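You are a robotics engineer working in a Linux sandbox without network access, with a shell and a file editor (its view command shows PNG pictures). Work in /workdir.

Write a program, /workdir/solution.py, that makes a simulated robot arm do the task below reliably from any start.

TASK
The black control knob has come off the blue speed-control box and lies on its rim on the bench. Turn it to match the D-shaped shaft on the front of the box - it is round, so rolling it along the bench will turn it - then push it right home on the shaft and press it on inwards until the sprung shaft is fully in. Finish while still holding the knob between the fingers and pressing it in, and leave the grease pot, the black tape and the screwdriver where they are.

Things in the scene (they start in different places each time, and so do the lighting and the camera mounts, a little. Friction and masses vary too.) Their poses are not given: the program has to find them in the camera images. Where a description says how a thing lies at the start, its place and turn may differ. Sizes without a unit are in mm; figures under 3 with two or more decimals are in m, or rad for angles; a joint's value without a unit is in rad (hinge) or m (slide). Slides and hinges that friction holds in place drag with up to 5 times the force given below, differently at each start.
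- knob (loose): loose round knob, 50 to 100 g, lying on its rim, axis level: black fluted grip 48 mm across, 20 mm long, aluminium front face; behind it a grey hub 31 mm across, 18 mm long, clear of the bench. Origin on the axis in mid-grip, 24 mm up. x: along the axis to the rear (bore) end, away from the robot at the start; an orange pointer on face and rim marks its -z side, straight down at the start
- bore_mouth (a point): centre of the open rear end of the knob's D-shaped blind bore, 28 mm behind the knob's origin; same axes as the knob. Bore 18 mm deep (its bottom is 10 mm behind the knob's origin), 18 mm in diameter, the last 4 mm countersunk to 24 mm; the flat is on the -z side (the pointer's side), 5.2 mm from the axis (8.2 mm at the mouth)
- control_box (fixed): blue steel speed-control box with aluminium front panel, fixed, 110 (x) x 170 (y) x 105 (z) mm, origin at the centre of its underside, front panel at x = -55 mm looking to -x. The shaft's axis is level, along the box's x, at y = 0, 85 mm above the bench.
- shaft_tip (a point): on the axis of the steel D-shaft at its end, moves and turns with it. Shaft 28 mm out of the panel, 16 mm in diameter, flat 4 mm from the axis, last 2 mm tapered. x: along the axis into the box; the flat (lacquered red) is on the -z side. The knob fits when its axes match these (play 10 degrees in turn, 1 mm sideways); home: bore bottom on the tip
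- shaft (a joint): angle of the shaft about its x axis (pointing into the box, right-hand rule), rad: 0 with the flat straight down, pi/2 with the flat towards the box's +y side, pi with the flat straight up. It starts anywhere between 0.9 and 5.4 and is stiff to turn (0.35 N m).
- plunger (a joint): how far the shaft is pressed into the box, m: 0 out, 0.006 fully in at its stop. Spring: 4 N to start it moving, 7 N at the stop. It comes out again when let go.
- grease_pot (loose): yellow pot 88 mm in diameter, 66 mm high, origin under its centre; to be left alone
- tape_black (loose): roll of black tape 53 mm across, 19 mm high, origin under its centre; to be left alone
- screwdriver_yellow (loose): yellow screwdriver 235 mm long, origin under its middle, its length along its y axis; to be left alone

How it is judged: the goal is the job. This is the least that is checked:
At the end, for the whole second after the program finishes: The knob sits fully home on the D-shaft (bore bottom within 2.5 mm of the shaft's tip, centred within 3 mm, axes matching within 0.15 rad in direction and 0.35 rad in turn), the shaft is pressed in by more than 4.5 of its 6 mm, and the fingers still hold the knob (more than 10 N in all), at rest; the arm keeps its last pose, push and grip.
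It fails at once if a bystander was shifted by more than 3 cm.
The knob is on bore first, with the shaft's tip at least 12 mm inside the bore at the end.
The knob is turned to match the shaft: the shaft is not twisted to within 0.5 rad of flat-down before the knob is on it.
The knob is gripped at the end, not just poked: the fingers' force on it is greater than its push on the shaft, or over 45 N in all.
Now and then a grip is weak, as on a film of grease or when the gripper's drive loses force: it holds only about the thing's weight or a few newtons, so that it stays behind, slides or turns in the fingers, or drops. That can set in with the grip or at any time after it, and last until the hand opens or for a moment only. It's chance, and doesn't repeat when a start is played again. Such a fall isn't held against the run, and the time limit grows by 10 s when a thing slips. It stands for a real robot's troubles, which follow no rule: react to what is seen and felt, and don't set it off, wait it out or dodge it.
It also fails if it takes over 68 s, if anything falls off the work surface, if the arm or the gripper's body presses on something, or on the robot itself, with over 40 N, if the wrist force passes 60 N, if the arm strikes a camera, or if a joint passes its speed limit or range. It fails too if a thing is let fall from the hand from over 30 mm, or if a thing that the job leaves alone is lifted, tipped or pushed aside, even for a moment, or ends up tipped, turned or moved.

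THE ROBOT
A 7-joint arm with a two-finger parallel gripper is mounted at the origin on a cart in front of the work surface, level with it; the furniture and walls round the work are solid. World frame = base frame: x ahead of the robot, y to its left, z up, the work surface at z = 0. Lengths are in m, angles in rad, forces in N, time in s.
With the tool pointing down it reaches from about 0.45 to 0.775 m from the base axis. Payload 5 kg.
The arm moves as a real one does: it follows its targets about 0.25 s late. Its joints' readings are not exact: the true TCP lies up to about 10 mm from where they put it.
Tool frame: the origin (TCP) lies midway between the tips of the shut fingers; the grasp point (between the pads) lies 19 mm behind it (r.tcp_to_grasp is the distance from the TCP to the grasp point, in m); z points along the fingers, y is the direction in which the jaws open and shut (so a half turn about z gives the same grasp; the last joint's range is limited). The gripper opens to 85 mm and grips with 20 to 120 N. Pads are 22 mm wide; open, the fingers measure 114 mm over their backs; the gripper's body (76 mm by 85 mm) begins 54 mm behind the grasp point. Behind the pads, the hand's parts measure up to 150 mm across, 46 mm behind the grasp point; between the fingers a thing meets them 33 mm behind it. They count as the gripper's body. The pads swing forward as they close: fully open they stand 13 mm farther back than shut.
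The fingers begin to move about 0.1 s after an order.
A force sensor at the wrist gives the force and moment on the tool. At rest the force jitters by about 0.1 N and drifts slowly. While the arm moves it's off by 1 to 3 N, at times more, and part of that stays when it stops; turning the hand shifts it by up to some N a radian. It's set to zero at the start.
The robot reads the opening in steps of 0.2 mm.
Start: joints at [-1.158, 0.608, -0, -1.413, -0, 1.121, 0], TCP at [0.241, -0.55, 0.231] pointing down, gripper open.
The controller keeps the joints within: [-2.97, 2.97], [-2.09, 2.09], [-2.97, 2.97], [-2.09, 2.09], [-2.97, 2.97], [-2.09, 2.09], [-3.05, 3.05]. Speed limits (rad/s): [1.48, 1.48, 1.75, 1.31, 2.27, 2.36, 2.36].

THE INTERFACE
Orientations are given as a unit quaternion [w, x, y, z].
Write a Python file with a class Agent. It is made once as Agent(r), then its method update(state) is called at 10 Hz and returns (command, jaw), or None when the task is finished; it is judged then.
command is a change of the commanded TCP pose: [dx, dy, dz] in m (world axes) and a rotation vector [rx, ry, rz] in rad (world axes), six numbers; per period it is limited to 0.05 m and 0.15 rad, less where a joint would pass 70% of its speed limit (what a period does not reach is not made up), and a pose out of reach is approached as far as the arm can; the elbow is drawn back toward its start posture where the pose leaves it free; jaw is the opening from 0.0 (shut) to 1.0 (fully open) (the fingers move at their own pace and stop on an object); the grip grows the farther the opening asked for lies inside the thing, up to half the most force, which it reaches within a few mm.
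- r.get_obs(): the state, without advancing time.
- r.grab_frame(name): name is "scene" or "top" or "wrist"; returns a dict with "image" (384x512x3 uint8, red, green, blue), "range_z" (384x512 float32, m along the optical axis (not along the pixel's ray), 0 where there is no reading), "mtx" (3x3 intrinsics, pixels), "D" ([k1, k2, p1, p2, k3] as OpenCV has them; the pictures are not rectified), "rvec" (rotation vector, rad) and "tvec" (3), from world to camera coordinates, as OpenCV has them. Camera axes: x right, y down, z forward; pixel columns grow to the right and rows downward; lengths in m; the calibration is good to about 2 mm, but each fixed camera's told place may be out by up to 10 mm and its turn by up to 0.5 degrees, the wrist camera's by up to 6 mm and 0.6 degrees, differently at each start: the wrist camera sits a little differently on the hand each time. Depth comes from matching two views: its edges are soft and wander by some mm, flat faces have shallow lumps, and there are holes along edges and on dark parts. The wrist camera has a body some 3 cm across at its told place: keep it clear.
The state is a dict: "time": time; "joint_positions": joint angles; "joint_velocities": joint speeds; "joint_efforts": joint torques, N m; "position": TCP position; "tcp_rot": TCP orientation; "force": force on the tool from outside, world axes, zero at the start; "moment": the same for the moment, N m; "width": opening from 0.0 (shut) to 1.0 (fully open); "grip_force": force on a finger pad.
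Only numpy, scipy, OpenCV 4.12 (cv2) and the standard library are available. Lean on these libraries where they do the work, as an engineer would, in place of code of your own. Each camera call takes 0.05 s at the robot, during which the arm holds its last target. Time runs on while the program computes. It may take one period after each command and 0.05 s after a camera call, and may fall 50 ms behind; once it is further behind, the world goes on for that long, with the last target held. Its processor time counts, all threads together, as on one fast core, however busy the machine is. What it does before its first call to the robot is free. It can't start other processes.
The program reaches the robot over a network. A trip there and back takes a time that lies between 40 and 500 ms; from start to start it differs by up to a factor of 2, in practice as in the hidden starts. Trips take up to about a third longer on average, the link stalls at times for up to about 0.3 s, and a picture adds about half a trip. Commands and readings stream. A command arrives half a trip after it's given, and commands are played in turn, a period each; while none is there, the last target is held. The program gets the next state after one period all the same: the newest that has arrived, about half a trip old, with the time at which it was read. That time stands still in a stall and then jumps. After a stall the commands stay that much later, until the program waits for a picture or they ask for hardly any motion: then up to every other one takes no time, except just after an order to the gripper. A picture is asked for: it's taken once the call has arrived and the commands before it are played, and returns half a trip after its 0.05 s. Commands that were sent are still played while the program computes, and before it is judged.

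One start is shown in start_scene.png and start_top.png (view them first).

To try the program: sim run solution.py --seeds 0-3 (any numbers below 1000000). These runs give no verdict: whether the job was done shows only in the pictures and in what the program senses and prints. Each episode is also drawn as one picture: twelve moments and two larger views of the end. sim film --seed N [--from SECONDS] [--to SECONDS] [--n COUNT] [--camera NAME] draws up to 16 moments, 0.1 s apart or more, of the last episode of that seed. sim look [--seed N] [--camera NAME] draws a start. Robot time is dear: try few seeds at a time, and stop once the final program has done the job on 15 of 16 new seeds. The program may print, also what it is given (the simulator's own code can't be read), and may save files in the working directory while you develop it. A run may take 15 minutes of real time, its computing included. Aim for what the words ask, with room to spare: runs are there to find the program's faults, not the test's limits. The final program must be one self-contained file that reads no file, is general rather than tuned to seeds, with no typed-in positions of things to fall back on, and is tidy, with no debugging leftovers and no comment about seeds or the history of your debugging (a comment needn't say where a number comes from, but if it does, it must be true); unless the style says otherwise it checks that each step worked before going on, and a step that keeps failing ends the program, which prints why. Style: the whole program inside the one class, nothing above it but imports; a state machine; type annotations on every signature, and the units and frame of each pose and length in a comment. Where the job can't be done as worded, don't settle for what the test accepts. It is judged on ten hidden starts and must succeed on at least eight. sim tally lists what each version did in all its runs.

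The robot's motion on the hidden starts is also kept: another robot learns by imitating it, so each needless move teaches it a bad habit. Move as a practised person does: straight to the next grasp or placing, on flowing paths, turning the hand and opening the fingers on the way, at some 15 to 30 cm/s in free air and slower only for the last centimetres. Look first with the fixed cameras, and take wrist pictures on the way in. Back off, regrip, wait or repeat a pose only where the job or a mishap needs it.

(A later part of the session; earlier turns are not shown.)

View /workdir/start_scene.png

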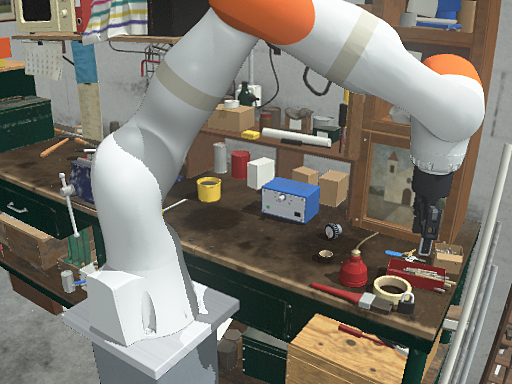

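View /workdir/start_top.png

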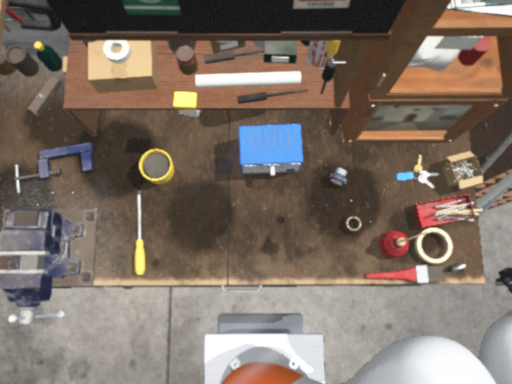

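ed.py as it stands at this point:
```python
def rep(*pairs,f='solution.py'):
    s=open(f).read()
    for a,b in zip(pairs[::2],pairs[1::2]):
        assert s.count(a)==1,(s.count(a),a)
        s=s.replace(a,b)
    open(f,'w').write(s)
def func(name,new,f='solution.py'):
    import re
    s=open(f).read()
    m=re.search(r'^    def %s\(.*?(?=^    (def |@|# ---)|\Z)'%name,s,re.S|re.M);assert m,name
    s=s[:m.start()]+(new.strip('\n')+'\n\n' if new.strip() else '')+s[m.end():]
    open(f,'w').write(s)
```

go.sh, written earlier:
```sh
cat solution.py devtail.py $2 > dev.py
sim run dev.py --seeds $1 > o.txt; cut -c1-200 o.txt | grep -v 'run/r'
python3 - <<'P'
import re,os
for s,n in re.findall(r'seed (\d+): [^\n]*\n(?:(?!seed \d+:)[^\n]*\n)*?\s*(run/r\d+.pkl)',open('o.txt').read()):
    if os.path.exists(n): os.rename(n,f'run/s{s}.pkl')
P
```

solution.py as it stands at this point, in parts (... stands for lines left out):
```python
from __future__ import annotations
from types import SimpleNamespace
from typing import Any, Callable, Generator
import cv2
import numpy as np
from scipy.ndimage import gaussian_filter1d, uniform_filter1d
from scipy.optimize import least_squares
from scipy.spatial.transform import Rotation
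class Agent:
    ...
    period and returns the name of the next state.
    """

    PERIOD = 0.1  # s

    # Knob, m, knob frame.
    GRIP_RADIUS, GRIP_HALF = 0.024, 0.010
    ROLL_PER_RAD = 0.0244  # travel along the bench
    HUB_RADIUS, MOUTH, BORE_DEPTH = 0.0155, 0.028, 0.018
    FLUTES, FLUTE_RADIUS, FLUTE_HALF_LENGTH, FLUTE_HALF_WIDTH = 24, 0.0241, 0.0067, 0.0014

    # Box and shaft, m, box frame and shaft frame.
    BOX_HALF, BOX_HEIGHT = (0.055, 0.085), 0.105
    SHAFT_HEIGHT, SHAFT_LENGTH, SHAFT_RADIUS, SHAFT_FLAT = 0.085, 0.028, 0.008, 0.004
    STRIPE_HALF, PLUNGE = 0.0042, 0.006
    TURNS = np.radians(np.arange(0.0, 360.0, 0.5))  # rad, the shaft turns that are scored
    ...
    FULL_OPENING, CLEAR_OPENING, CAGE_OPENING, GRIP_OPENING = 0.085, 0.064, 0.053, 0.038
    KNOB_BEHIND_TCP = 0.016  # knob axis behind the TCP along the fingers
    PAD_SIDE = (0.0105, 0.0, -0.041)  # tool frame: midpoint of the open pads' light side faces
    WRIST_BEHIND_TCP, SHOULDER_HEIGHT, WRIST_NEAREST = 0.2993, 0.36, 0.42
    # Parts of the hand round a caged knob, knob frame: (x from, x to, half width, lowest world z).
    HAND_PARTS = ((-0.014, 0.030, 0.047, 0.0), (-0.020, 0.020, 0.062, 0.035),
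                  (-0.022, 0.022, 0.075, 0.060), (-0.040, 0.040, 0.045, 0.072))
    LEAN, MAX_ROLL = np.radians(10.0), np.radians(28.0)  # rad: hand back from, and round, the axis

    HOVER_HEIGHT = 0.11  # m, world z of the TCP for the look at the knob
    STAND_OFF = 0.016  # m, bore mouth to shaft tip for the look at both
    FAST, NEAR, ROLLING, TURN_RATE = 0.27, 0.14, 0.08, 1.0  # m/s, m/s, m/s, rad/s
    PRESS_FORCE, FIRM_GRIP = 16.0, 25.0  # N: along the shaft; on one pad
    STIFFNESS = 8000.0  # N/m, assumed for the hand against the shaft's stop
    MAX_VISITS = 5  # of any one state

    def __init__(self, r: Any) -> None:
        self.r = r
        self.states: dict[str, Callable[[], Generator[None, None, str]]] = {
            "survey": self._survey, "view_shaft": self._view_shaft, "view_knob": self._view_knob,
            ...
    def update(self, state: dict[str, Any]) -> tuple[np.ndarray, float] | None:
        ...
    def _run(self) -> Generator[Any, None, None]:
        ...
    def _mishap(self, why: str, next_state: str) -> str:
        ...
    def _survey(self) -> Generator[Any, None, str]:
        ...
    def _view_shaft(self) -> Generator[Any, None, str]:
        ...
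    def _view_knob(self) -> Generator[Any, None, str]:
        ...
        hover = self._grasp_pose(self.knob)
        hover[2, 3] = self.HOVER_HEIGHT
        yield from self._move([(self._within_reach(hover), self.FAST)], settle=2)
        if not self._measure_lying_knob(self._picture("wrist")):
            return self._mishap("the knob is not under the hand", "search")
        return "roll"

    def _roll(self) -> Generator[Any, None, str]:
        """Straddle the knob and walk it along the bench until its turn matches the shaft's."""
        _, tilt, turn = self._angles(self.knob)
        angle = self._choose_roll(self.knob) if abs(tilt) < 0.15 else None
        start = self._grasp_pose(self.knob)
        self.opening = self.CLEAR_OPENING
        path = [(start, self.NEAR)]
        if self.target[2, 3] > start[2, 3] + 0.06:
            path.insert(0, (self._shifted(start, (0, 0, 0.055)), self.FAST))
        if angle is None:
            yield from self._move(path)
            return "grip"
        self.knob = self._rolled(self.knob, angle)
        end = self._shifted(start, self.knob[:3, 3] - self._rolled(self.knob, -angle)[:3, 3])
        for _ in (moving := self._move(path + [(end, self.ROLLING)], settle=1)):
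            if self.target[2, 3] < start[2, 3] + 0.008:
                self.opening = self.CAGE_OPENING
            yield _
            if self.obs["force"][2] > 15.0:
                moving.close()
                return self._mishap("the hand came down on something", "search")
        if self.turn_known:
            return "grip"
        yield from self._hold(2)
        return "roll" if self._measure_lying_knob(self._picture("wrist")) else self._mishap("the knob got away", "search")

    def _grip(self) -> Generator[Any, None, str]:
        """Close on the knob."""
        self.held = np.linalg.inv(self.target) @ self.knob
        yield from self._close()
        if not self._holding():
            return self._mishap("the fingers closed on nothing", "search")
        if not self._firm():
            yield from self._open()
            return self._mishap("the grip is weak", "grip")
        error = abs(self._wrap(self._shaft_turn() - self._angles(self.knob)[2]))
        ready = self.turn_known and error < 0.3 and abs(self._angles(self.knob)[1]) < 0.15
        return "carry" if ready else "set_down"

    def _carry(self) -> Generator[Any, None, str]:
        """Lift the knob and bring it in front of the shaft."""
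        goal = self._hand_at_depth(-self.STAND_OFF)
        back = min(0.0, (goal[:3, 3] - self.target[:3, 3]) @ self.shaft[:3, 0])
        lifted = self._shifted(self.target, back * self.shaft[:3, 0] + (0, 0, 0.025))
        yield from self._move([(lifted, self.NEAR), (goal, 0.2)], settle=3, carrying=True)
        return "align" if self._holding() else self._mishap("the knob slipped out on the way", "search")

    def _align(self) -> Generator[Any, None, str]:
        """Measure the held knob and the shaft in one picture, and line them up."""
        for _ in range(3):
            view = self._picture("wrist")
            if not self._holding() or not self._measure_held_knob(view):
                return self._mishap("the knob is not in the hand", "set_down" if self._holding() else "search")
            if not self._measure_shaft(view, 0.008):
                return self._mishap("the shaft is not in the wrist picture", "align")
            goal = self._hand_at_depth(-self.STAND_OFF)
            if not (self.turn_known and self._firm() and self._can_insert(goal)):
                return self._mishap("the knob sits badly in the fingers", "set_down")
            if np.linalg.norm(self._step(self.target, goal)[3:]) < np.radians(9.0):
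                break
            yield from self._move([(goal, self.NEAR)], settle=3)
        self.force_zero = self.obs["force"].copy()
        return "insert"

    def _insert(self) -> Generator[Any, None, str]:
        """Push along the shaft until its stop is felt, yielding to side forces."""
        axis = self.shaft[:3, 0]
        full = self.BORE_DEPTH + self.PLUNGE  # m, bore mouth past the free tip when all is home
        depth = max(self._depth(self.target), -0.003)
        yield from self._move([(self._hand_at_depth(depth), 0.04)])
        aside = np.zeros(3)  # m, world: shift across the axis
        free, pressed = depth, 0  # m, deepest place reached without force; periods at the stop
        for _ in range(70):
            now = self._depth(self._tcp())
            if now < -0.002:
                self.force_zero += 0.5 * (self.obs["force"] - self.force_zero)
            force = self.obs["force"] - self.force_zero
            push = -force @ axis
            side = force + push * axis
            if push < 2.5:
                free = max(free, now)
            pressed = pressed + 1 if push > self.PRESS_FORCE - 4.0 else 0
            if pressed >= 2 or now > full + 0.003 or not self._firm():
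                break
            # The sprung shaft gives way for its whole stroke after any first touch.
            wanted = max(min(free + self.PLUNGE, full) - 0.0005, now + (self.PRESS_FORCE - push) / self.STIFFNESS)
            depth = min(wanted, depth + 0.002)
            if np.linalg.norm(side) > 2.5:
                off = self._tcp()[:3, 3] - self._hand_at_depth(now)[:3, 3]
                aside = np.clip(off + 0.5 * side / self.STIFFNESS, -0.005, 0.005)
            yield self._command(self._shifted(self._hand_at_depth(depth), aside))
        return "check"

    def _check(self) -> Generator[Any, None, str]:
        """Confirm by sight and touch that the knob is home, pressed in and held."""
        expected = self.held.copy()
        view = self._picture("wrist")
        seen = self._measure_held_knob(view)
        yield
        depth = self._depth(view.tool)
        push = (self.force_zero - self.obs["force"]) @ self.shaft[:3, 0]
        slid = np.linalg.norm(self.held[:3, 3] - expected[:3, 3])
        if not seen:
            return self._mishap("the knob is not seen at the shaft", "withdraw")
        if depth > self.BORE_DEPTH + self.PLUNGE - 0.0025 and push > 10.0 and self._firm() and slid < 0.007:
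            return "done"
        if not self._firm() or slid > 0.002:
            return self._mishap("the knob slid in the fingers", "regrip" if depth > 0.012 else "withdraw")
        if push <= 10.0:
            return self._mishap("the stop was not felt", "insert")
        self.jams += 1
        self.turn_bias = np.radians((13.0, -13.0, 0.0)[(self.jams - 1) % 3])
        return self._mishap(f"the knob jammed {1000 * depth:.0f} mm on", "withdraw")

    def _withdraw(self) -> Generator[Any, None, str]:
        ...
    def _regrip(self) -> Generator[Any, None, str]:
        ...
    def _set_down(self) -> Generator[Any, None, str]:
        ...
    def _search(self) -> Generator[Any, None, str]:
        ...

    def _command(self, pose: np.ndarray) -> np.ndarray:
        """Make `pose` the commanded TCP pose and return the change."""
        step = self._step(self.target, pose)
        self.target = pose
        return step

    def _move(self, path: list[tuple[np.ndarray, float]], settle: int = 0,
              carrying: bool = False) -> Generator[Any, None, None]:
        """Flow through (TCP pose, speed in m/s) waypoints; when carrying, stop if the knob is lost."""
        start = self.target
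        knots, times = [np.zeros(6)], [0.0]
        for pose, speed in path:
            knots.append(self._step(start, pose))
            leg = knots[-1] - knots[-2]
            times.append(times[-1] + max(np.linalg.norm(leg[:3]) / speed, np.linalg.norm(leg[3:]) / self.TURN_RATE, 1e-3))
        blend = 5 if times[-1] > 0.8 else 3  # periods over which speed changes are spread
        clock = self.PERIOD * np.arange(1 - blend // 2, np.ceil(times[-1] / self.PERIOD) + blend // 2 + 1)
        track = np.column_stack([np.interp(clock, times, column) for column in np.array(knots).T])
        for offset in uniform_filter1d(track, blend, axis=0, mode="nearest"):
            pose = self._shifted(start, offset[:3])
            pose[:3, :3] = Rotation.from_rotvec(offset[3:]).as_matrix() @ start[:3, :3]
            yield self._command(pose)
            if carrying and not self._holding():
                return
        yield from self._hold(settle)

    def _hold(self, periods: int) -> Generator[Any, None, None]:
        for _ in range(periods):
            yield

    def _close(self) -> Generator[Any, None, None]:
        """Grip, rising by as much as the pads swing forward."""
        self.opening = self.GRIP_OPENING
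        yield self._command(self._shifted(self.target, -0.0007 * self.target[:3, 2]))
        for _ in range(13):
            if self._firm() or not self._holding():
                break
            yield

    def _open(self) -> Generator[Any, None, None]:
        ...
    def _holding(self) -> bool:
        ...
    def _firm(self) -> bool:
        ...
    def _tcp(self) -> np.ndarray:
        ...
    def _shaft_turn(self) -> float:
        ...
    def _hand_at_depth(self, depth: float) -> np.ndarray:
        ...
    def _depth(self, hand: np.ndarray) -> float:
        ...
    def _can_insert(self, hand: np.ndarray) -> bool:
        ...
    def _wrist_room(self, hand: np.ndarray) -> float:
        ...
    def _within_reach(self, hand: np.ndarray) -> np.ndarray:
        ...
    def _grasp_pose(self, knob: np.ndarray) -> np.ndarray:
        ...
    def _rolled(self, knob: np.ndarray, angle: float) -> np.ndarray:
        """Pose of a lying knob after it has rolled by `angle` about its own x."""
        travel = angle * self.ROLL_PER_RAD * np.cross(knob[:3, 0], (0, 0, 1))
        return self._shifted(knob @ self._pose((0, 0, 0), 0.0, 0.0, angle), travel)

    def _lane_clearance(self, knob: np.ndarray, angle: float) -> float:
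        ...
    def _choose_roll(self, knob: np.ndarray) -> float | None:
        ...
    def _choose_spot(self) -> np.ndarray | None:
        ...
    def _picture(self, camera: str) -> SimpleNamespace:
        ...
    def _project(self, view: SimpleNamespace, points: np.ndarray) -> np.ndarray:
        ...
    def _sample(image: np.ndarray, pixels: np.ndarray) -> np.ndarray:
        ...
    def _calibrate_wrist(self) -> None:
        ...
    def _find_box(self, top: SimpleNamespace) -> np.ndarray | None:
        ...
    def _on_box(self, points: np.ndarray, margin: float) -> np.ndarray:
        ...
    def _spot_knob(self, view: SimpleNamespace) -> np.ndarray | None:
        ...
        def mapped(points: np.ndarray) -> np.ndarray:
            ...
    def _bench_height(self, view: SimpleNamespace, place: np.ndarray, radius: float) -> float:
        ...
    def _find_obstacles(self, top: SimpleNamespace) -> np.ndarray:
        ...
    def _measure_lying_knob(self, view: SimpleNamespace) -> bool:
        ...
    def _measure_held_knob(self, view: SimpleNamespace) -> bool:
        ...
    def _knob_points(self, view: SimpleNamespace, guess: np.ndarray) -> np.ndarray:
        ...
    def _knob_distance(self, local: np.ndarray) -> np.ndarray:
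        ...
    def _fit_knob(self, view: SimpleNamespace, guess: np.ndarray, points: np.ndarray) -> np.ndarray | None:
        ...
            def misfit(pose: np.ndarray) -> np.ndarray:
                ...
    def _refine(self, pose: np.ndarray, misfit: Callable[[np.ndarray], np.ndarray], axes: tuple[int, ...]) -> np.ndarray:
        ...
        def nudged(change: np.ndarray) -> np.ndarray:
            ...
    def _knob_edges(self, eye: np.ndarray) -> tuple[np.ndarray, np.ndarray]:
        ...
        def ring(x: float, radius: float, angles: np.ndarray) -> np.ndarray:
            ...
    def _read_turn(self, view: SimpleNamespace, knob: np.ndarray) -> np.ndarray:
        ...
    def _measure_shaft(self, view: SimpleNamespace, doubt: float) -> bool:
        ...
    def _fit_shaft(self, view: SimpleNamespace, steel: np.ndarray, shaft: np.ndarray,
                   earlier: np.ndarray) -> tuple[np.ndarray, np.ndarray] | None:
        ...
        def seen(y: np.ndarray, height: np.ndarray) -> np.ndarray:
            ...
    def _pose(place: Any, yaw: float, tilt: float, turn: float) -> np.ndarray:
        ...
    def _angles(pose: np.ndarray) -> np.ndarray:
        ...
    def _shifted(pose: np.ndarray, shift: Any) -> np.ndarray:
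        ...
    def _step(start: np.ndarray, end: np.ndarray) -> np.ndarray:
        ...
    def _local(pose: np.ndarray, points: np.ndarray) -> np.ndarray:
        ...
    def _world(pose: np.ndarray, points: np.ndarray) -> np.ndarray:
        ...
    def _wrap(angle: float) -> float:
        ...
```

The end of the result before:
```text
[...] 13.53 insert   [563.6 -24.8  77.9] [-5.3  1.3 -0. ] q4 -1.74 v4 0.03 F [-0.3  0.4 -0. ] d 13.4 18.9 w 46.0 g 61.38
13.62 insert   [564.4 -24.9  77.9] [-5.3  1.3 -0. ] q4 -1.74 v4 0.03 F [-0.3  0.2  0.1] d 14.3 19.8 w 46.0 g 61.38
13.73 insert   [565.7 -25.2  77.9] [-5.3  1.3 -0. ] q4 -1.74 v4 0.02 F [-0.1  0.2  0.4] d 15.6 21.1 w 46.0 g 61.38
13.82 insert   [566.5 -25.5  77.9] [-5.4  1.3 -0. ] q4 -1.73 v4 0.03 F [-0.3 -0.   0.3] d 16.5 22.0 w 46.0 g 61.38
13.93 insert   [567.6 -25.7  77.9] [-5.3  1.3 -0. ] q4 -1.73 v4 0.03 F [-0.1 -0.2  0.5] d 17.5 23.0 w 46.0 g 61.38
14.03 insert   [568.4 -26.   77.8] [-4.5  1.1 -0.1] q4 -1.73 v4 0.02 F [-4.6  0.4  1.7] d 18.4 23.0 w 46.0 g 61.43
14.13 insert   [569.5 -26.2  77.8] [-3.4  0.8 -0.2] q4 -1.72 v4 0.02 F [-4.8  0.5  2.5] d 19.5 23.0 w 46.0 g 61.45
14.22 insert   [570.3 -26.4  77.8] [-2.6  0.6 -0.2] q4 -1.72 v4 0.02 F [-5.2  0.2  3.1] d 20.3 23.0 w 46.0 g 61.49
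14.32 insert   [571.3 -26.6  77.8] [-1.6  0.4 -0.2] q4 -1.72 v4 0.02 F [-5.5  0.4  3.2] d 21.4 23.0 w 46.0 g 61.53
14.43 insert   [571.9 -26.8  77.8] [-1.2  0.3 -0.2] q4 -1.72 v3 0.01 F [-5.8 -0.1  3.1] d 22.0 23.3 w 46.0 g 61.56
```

```bash
cd /workdir; python3 - <<'E'
from ed import *
func('_move','''
    def _move(self, path: list[tuple[np.ndarray, float]], settle: int = 0,
              carrying: bool = False) -> Generator[Any, None, None]:
        """Flow through (TCP pose, speed in m/s) waypoints; when carrying, stop if the knob is lost."""
        start = self.target
        knots, times = [np.zeros(6)], [0.0]
        for pose, speed in path:
            knots.append(self._step(start, pose))
            leg = knots[-1] - knots[-2]
            wrist = leg[:3] - self.WRIST_BEHIND_TCP * np.cross(leg[3:], pose[:3, 2])
            times.append(times[-1] + max(np.linalg.norm(leg[:3]) / speed, np.linalg.norm(wrist) / self.FAST,
                                         np.linalg.norm(leg[3:5]) / self.TILT_RATE, abs(leg[5]) / self.YAW_RATE, 1e-3))
        blend = 5 if times[-1] > 0.8 else 3  # periods over which speed changes are spread
        clock = self.PERIOD * np.arange(1 - blend // 2, np.ceil(times[-1] / self.PERIOD) + blend // 2 + 1)
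        track = np.column_stack([np.interp(clock, times, column) for column in np.array(knots).T])
        capped = False
        for offset in uniform_filter1d(track, blend, axis=0, mode="nearest"):
            pose = self._shifted(start, offset[:3])
            pose[:3, :3] = Rotation.from_rotvec(offset[3:]).as_matrix() @ start[:3, :3]
            yield self._command(pose)
            capped |= np.max(np.abs(self.obs["joint_velocities"]) / self.JOINT_SPEEDS) > 0.55
            if carrying and not self._holding():
                return
        yield from self._hold(settle)
        if capped and settle:  # the controller may have dropped part of the motion
            yield from self._hold(5)
            self.target = self._tcp()
''')
rep("FAST, NEAR, ROLLING, TURN_RATE = 0.27, 0.14, 0.08, 1.0  # m/s, m/s, m/s, rad/s",
"FAST, NEAR, ROLLING = 0.27, 0.14, 0.08  # m/s\n    YAW_RATE, TILT_RATE = 1.0, 0.45  # rad/s\n    JOINT_SPEEDS = (1.48, 1.48, 1.75, 1.31, 2.27, 2.36, 2.36)  # rad/s, limits",
"self.ROLLING)], settle=1)","self.ROLLING)], settle=3)",
'''            view = self._picture("wrist")
            if not self._holding() or''','''            view = self._picture("wrist")
            if np.linalg.norm(self.obs["position"] - self.target[:3, 3]) > 0.0012:
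                yield from self._hold(2)
                self.target = self._tcp()
            if not self._holding() or''',
"< np.radians(9.0)","< np.radians(7.0)",
'''            wanted = max(min(free + self.PLUNGE, full) - 0.0005, now + (self.PRESS_FORCE - push) / self.STIFFNESS)
''','''            lead += 0.0001 * (now > full - 0.001 or push > 8.0)
            wanted = max(min(free + self.PLUNGE, full + 0.001), now + min(lead, 0.0025))
''',
"pressed + 1 if push > self.PRESS_FORCE - 4.0","pressed + 1 if push > self.PRESS_FORCE",
"PRESS_FORCE, FIRM_GRIP = 16.0","PRESS_FORCE, FIRM_GRIP = 12.0",
'''        for _ in range(70):
''','''        lead = 0.0014  # m, command ahead of the hand: the arm's stiffness makes this the push
        for _ in range(70):
''',
"if pressed >= 2 or","if pressed >= 1 or","assumed for the hand against the shaft's stop","assumed for the hand across the shaft")
E
bash go.sh 1-4
```

```text
seed 1: ran (14.75 s)
  peaks (forces smoothed over 0.04 s; joint_speed as a share of its limit): {'wrist_N': 24.3, 'joint_speed': 0.54}
  printed:
      3.5 shaft True [569.8  67.3  90.6] yaw 13.0 turn 194.0 own 194.0 c 2.1 w 16.40 st 6.80 face 227
      5.5 lying True [503.7  -8.2  30. ] [-11.9  -0.7   0.5] True bench 6.4
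      7.7 roll -> grip F [0.9 2.3 0.7] grip 0 w 53.1 
      8.0 grip -> carry F [-1.2  0.8  8.1] grip 60 w 46.0 
      9.2 carry -> align F [0.9 3.7 0.2] grip 61 w 46.0 
      9.4 held True [  0.5  -0.1 -15.3] [  12.4   -0.1 -162.8] prior -166.0 True mouth [-15.6  -0.1  -1.5]
      9.4 shaft True [570.5  71.8  92.8] yaw 13.0 turn 192.9 own 192.0 c 0.1 w 16.10 st 8.50 face 179
     13.1 insert -> check F [-14.9  -2.2   7.5] grip 62 w 46.0 depth 24.8
     13.3 held True [  0.2   0.  -15.6] [  13.3    0.9 -167.3] prior -167.1 True mouth [24.5  0.  -0.6]
    Done: the knob is home and pressed in.
seed 2: stopped at 7.06 s: the force at the wrist passed 60 N (7.06 s, 0.05 s of it while the program computed)
  peaks (forces smoothed over 0.04 s; joint_speed as a share of its limit): {'wrist_N': 61.07, 'joint_speed': 0.54}
  printed:
      3.4 shaft True [557.7 -28.1  88.2] yaw -11.7 turn 115.0 own 339.5 c 0.0 w 14.45 st 0.00 face 228
      5.6 lying True [554.7 100.2  29.1] [ 3.5 -1.2  0.1] True bench 5.1
      6.6 roll -> grip F [-0.2  0.9 -0.1] grip 0 w 63.9 
seed 3: ran (15.96 s)
  peaks (forces smoothed over 0.04 s; joint_speed as a share of its limit): {'wrist_N': 22.95, 'joint_speed': 0.55}
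  printed:
      3.1 shaft True [545.3 -62.1  90.8] yaw 2.9 turn 243.9 own 243.5 c 3.2 w 16.60 st 8.45 face 230
      5.2 lying True [461.6 -26.5  30.2] [-0.1 -1.1  0.3] True bench 6.6
      7.1 roll -> grip F [-0.8  0.1 -0.1] grip 0 w 53.1 
      7.4 grip -> carry F [-2.  -2.   2.7] grip 61 w 46.0 
      8.7 carry -> align F [-0.8 -0.1 -0.8] grip 61 w 46.0 
      9.1 held True [ -0.   -0.2 -14.8] [   2.9    0.2 -110.8] prior -116.1 True mouth [-17.    3.3  -2.6]
      9.1 shaft True [547.2 -57.4  92.3] yaw 2.4 turn 241.9 own 241.0 c 0.7 w 14.45 st 3.50 face 176
     10.1 held True [ -0.   -0.2 -14.8] [   2.5    0.  -117.8] prior -117.7 True mouth [-16.1  -0.4  -0.2]
     10.1 shaft True [547.5 -56.2  92.2] yaw 2.0 turn 241.5 own 241.0 c 1.4 w 13.95 st 2.60 face 169
     14.2 insert -> check F [-14.4   3.1   4.8] grip 62 w 46.0 depth 24.2
     14.4 held True [ -0.2  -0.3 -14.9] [   1.7    0.2 -118.1] prior -118.4 True mouth [24.2 -0.4 -0. ]
    Done: the knob is home and pressed in.
seed 4: ran (14.37 s, 0.05 s of it while the program computed)
  peaks (forces smoothed over 0.04 s; joint_speed as a share of its limit): {'wrist_N': 24.67, 'joint_speed': 0.4}
  printed:
      3.4 shaft True [590.2  15.1  90.6] yaw -11.5 turn 276.5 own 276.5 c 6.2 w 16.15 st 6.35 face 229
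      5.5 lying True [460.5 -36.4  29.1] [10.  -1.2  0.1] True bench 5.5
      7.2 roll -> grip F [ 2.5 -0.9 -0.1] grip 0 w 53.1 
      7.5 grip -> carry F [ 0.6 -3.2 14.4] grip 59 w 46.0 
      8.7 carry -> align F [ 2.7 -0.2 -0.6] grip 61 w 46.0 
      9.2 held True [  0.2   0.2 -15.1] [-10.2   0.1 -79.2] prior -83.5 True mouth [-18.6  -1.2  -2.4]
      9.2 shaft True [591.9  20.1  91.9] yaw -11.8 turn 277.2 own 278.5 c 0.0 w 13.45 st 0.00 face 178
     12.7 insert -> check F [-12.8   2.6   4.7] grip 62 w 46.0 depth 24.5
     12.9 held True [ -0.2   0.1 -15.3] [-12.1   0.9 -82.6] prior -82.9 True mouth [24.1  0.  -0.3]
    Done: the knob is home and pressed in.
seed 1 drawn, picture: /workdir/pics/film_28_1.png
seed 2 drawn, picture: /workdir/pics/film_28_2.png
seed 3 drawn, picture: /workdir/pics/film_28_3.png
seed 4 drawn, picture: /workdir/pics/film_28_4.png
4 run
```

View /workdir/pics/film_28_2.png

View /workdir/pics/film_28_1.png

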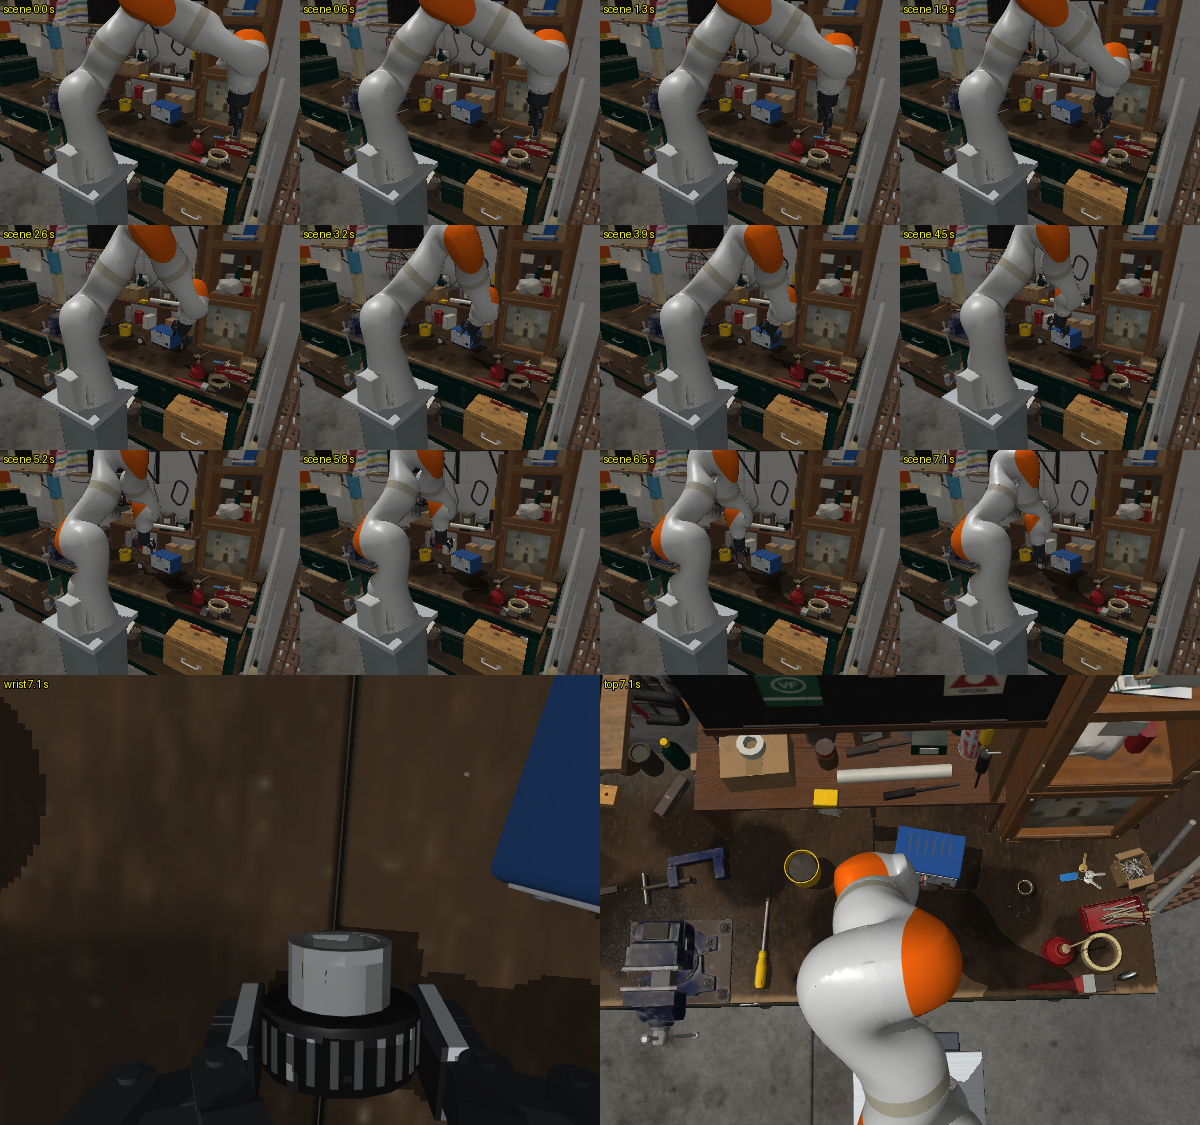

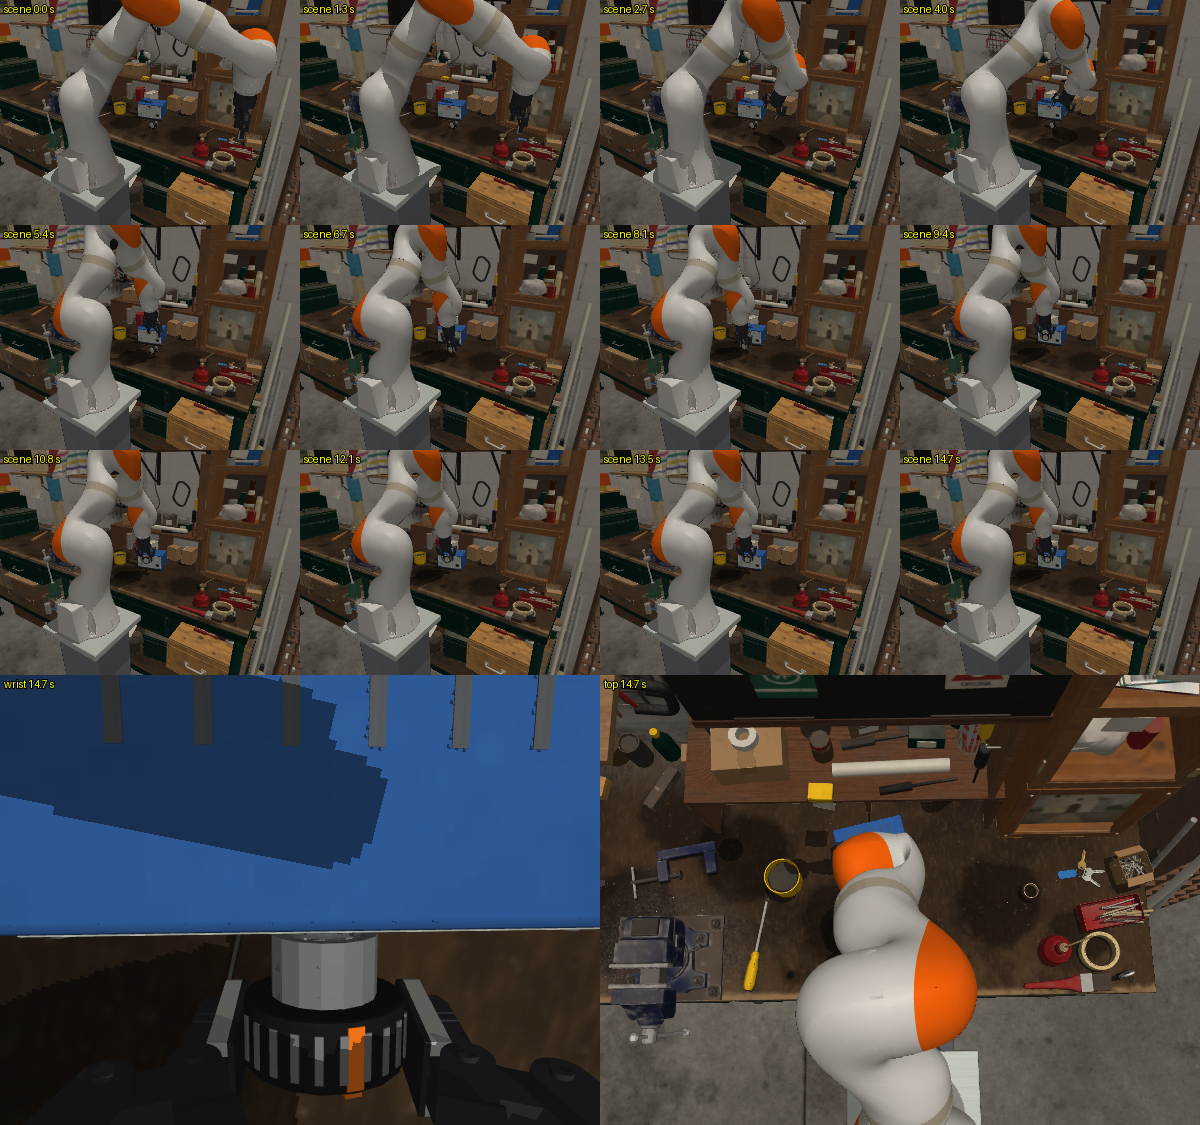

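```bash
cd /workdir; python3 - <<'E'
from ed import *
func('_roll','''
    def _roll(self) -> Generator[Any, None, str]:
        """Straddle the knob and walk it along the bench until its turn matches the shaft's."""
        angle = self._choose_roll(self.knob) if self._level(self.knob) else None
        start = self._grasp_pose(self.knob)
        path = [(start, self.NEAR)]
        if self.target[2, 3] > start[2, 3] + 0.06:
            path.insert(0, (self._shifted(start, (0, 0, 0.055)), self.FAST))
        if angle is not None:
            rolled = self._rolled(self.knob, angle)
            path.append((self._shifted(start, rolled[:3, 3] - self.knob[:3, 3]), self.ROLLING))
            self.knob = rolled
        self.opening = self.CLEAR_OPENING
        for step in self._move(path, settle=3):
            if angle is not None and self.target[2, 3] < start[2, 3] + 0.008:
                self.opening = self.CAGE_OPENING
            yield step
            if self.obs["force"][2] > 15.0:
                return self._mishap("the hand came down on something", "search")
        if self.turn_known or angle is None:
            return "grip"
        return "roll" if self._measure_lying_knob(self._picture("wrist")) else self._mishap("the knob got away", "search")
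''')
rep('''        travel = angle * self.ROLL_PER_RAD * np.cross(knob[:3, 0], (0, 0, 1))
        return self._shifted(knob @ self._pose((0, 0, 0), 0.0, 0.0, angle), travel)
''','''        travel = angle * self.ROLL_PER_RAD + np.clip(0.01 * angle, -self.ROLL_LOSS, self.ROLL_LOSS)
        return self._shifted(knob @ self._pose((0, 0, 0), 0.0, 0.0, angle), travel * np.cross(knob[:3, 0], (0, 0, 1)))

    @staticmethod
    def _level(knob: np.ndarray) -> bool:
        return bool(abs(knob[2, 0]) < 0.15)
''',"ROLL_PER_RAD = 0.0244  # travel along the bench","ROLL_PER_RAD, ROLL_LOSS = 0.0242, 0.0018  # travel along the bench; travel that skids",
"error < 0.3 and abs(self._angles(self.knob)[1]) < 0.15","error < 0.3 and self._level(self.knob)",
"(goal, 0.2)], settle=3","(goal, 0.2)], settle=4","> 0.0012:","> 0.0015:")
E
bash go.sh 2; bash go.sh 5-9
```

```text
seed 2: ran (18.89 s, 0.05 s of it while the program computed)
  peaks (forces smoothed over 0.04 s; joint_speed as a share of its limit): {'wrist_N': 23.48, 'joint_speed': 0.54}
  printed:
      3.4 shaft True [557.7 -28.2  88.4] yaw -11.7 turn 115.0 own 339.5 c 0.0 w 14.45 st 0.00 face 228
      5.6 lying True [554.6 100.2  29.4] [ 3.6 -1.2 -0.1] True bench 5.4
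      6.9 roll -> grip F [0.2 1.1 0.3] grip 0 w 63.9 
      7.3 grip -> set_down F [-3.6  0.3 16.5] grip 60 w 46.3 
      9.5 lying True [531.6  99.8  29.4] [-11.8  -1.2   1.5] True bench 5.6
     10.7 roll -> grip F [ 0.5  1.1 -0.1] grip 0 w 53.1 
     11.1 grip -> carry F [-2.4  4.1  8.7] grip 60 w 46.0 
     12.3 carry -> align F [ 0.1  0.3 -0.1] grip 61 w 46.0 
     12.6 held True [  0.5   0.2 -15. ] [-11.5  -0.  118. ] prior 115.0 True mouth [-15.5   1.1  -1.5]
     12.6 shaft True [558.4 -23.8  91.2] yaw -12.0 turn 121.7 own 123.0 c 1.2 w 15.50 st 4.95 face 176
     17.0 insert -> check F [-13.1   2.8   6.4] grip 62 w 46.0 depth 24.2
     17.3 held True [  0.1  -0.1 -15.3] [-12.3   0.9 122.6] prior 121.7 True mouth [23.9  0.3 -0.4]
    Done: the knob is home and pressed in.
seed 2 drawn, picture: /workdir/pics/film_29_2.png
1 run
seed 5: ran (16.27 s, 0.05 s of it while the program computed)
  peaks (forces smoothed over 0.04 s; joint_speed as a share of its limit): {'wrist_N': 24.86, 'joint_speed': 0.34}
  printed:
      3.6 shaft True [583.5  65.3  90.1] yaw -6.2 turn 72.3 own 61.5 c 0.7 w 16.30 st 0.00 face 229
      5.6 lying True [528.4 -99.3  30.4] [-4.3 -0.9 -0.1] True bench 7.1
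      7.3 roll -> grip F [-1.9 -1.4 -0.1] grip 0 w 53.1 
      7.6 grip -> carry F [-3.8 -0.1  6.6] grip 60 w 46.0 
      9.7 carry -> align F [-1.3 -1.1 -1. ] grip 61 w 46.0 
      9.9 held True [ -0.5   0.  -14.7] [-6.4 -0.1 71.5] prior 72.3 True mouth [-16.3  -0.7  -1.5]
      9.9 shaft True [583.6  70.9  92. ] yaw -6.4 turn 62.9 own 63.5 c 0.0 w 14.70 st 0.00 face 177
     11.0 held True [ -0.5   0.  -14.6] [-6.4 -0.  63.1] prior 63.2 True mouth [-16.1  -0.2  -0.2]
     11.0 shaft True [583.3  71.8  91.6] yaw -6.5 turn 63.3 own 63.5 c 0.0 w 13.75 st 0.00 face 167
     14.6 insert -> check F [-13.3   3.    5.8] grip 62 w 46.0 depth 24.7
     14.8 held True [ -0.9   0.  -15. ] [-6.7  1.  63.3] prior 63.3 True mouth [24.4 -0.2 -0.4]
    Done: the knob is home and pressed in.
seed 6: ran (15.97 s)
  peaks (forces smoothed over 0.04 s; joint_speed as a share of its limit): {'wrist_N': 22.34, 'joint_speed': 0.5}
  printed:
      3.5 shaft True [568.1 -31.5  90.2] yaw -2.8 turn 228.8 own 228.5 c 0.8 w 16.30 st 8.55 face 229
      5.6 lying True [433.6  12.4  28.7] [ 9.8 -0.9 -0.1] True bench 5.4
      7.6 roll -> grip F [-3.4 -1.  -0.1] grip 0 w 53.1 
      7.9 grip -> carry F [-4.7 -2.7 16.9] grip 59 w 46.3 
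      9.7 carry -> align F [-3.1 -0.1 -0.7] grip 61 w 46.0 
      9.9 held True [  0.   -0.1 -14.8] [  -2.9   -0.1 -128.1] prior -131.2 True mouth [-16.3   0.5  -1.3]
      9.9 shaft True [570.3 -27.   91.8] yaw -3.2 turn 227.3 own 226.5 c 0.9 w 15.45 st 5.60 face 176
     14.2 insert -> check F [-12.4   1.4   5.3] grip 61 w 46.0 depth 24.1
     14.4 held True [ -0.   -0.1 -14.9] [  -3.2   -0.1 -132.7] prior -132.7 True mouth [24.2 -0.1 -0.1]
    Done: the knob is home and pressed in.
seed 7: ran (17.46 s)
  peaks (forces smoothed over 0.04 s; joint_speed as a share of its limit): {'wrist_N': 27.36, 'joint_speed': 0.63}
  printed:
      3.6 shaft True [573.5  86.4  90.7] yaw -7.5 turn 258.7 own 259.0 c 3.5 w 16.45 st 8.05 face 229
      6.2 lying True [441.1 196.7  30.5] [29.3 -1.2 -0.4] True bench 6.6
      8.0 roll -> grip F [-2.6  0.7  0.2] grip 0 w 53.1 
      8.2 grip -> carry F [-4.  -2.6  9.3] grip 60 w 46.0 
     10.3 carry -> align F [-1.7  1.1 -1.1] grip 61 w 46.0 
     10.5 held True [  0.5   0.3 -14.9] [ -6.9   0.3 -98.8] prior -101.3 True mouth [-15.8   0.5  -1.2]
     10.5 shaft True [574.8  92.3  92.5] yaw -7.8 turn 258.1 own 258.0 c 1.4 w 13.05 st 1.70 face 178
     15.6 insert -> check F [-13.5   1.7   6.4] grip 62 w 46.0 depth 24.5
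     16.0 held True [  0.2   0.2 -15.1] [  -7.9    0.5 -101.8] prior -102.0 True mouth [24.4  0.  -0.4]
    Done: the knob is home and pressed in.
seed 8: ran (19.27 s)
  peaks (forces smoothed over 0.04 s; joint_speed as a share of its limit): {'wrist_N': 24.54, 'joint_speed': 0.35}
  printed:
      3.6 shaft True [560.6  80.8  89.4] yaw 8.0 turn 71.2 own 52.5 c 4.1 w 16.70 st 0.00 face 230
      5.6 lying True [500.2 -42.3  30. ] [-0.9 -1.  -0.3] True bench 6.6
      7.3 roll -> grip F [ 3.9 -0.2 -0.3] grip 0 w 53.1 
      7.6 grip -> carry F [1.4 1.8 7.4] grip 60 w 46.0 
      9.4 carry -> align F [ 4.3  0.3 -0.1] grip 11 w 47.2 
      9.6 held True [  0.2   0.  -15.5] [ 7.7  0.  72.3] prior 71.2 True mouth [-15.9  -0.9  -0.6]
      9.6 shaft True [560.4  85.7  92.2] yaw 7.8 turn 77.0 own 280.0 c 0.0 w 13.55 st 0.00 face 179
    9.6 s: the knob sits badly in the fingers -> set_down
     11.6 lying True [510.2  78.9  30. ] [ 7.7 -1.  72.1] True bench 6.6
     12.2 roll -> grip F [3.3 0.4 0.5] grip 0 w 53.1 
     12.5 grip -> carry F [1.9 0.7 8. ] grip 60 w 46.0 
     13.5 carry -> align F [ 3.9  0.3 -0.1] grip 61 w 46.0 
     13.7 held True [ -0.    0.1 -15.4] [ 7.3 -0.1 77.2] prior 77.0 True mouth [-16.1  -0.4  -1.8]
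     13.7 shaft True [560.3  85.8  92.3] yaw 7.8 turn 76.6 own 276.5 c 0.0 w 13.40 st 0.00 face 176
     17.6 insert -> check F [-13.5  -1.8   6.9] grip 62 w 46.0 depth 24.6
     17.8 held True [ -0.1   0.  -15.4] [ 7.8 -0.3 76.8] prior 76.6 True mouth [24.6  0.1 -0.2]
    Done: the knob is home and pressed in.
seed 9: ran (38.89 s)
  peaks (forces smoothed over 0.04 s; joint_speed as a share of its limit): {'wrist_N': 25.48, 'joint_speed': 0.49}
  printed:
      3.4 shaft True [586.8 -57.9  92.3] yaw 9.1 turn 124.5 own 332.5 c 0.0 w 13.70 st 0.00 face 229
      6.0 lying True [565.8 158.5  31.2] [19.3 -1.1 -0.3] True bench 7.6
      7.1 roll -> grip F [-1.2  1.7 -0.8] grip 0 w 63.9 
      7.6 grip -> set_down F [-3.7  0.7  9.9] grip 60 w 46.0 
     10.4 lying True [516.7  52.6  29.7] [ 9.1 -1.3  0.3] True bench 6.9
     11.7 roll -> grip F [-0.8  1.8 -0.5] grip 0 w 53.1 
     12.1 grip -> carry F [-3.8  3.2  8.1] grip 60 w 46.0 
     13.3 carry -> align F [-1.   1.1 -0.7] grip 61 w 46.0 
     13.7 held True [  0.2   0.2 -15.7] [  9.3  -0.  124.3] prior 124.5 True mouth [-16.   1.  -1.]
     13.7 shaft True [587.7 -56.6  92.9] yaw 8.3 turn 305.2 own 285.5 c 0.0 w 14.50 st 0.00 face 174
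    13.7 s: the knob sits badly in the fingers -> set_down
     15.6 lying True [537.4 -63.8  30.1] [  8.3  -1.3 124.3] True bench 7.0
     17.4 roll -> grip F [-1.   2.1  0.2] grip 0 w 53.1 
     17.8 grip -> carry F [-2.7 -0.1  5.9] grip 60 w 46.0 
     19.1 carry -> align F [-0.9  1.1 -0.6] grip 61 w 46.0 
     19.4 held True [  1.7   0.2 -15.1] [  8.3  -0.1 -55.6] prior -54.8 True mouth [-14.3   0.7  -1.1]
     19.4 shaft True [587.7 -56.4  92.9] yaw 8.0 turn 301.6 own 62.5 c 0.0 w 14.50 st 0.00 face 174
     24.9 insert -> check F [-12.1  -4.    0.8] grip 61 w 46.0 depth 12.2
     25.2 held True [  1.6   0.1 -15. ] [  7.8   0.2 -58.3] prior -58.4 True mouth [12.3 -0.5 -1.1]
    25.3 s: the knob jammed 12 mm on -> withdraw
     26.8 held True [  1.7   0.2 -15.1] [  7.9   0.1 -58.4] prior -58.3 True mouth [-15.6  -0.3  -0.5]
     26.8 shaft True [587.6 -55.1  92.9] yaw 7.8 turn 62.6 own 63.0 c 0.0 w 14.30 st 0.00 face 172
    26.8 s: the knob sits badly in the fingers -> set_down
     28.7 lying True [537.2 -62.   30.2] [  7.9  -1.3 -55.5] True bench 7.0
     29.9 roll -> grip F [-1.2  1.6  0.3] grip 0 w 53.1 
     30.3 grip -> carry F [-2.7  3.7  6.1] grip 60 w 46.0 
     31.6 carry -> align F [-0.6  2.5 -0.5] grip 61 w 46.0 
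     31.9 held True [ -0.1  -0.1 -15.6] [ 7.8  0.1 79.7] prior 75.4 True mouth [-16.3  -0.6  -1.2]
     31.9 shaft True [587.2 -56.9  92.5] yaw 7.9 turn 63.6 own 66.5 c 0.0 w 15.15 st 0.00 face 187
     37.0 insert -> check F [-12.6  -3.    6. ] grip 62 w 46.0 depth 24.4
     37.3 held True [ -0.4  -0.  -15.8] [ 7.8  0.4 76.5] prior 76.6 True mouth [24.2  1.2 -0.8]
    Done: the knob is home and pressed in.
seed 5 drawn, picture: /workdir/pics/film_34_5.png
seed 6 drawn, picture: /workdir/pics/film_34_6.png
seed 7 drawn, picture: /workdir/pics/film_34_7.png
seed 8 drawn, picture: /workdir/pics/film_34_8.png
seed 9 drawn, picture: /workdir/pics/film_34_9.png
5 run
```

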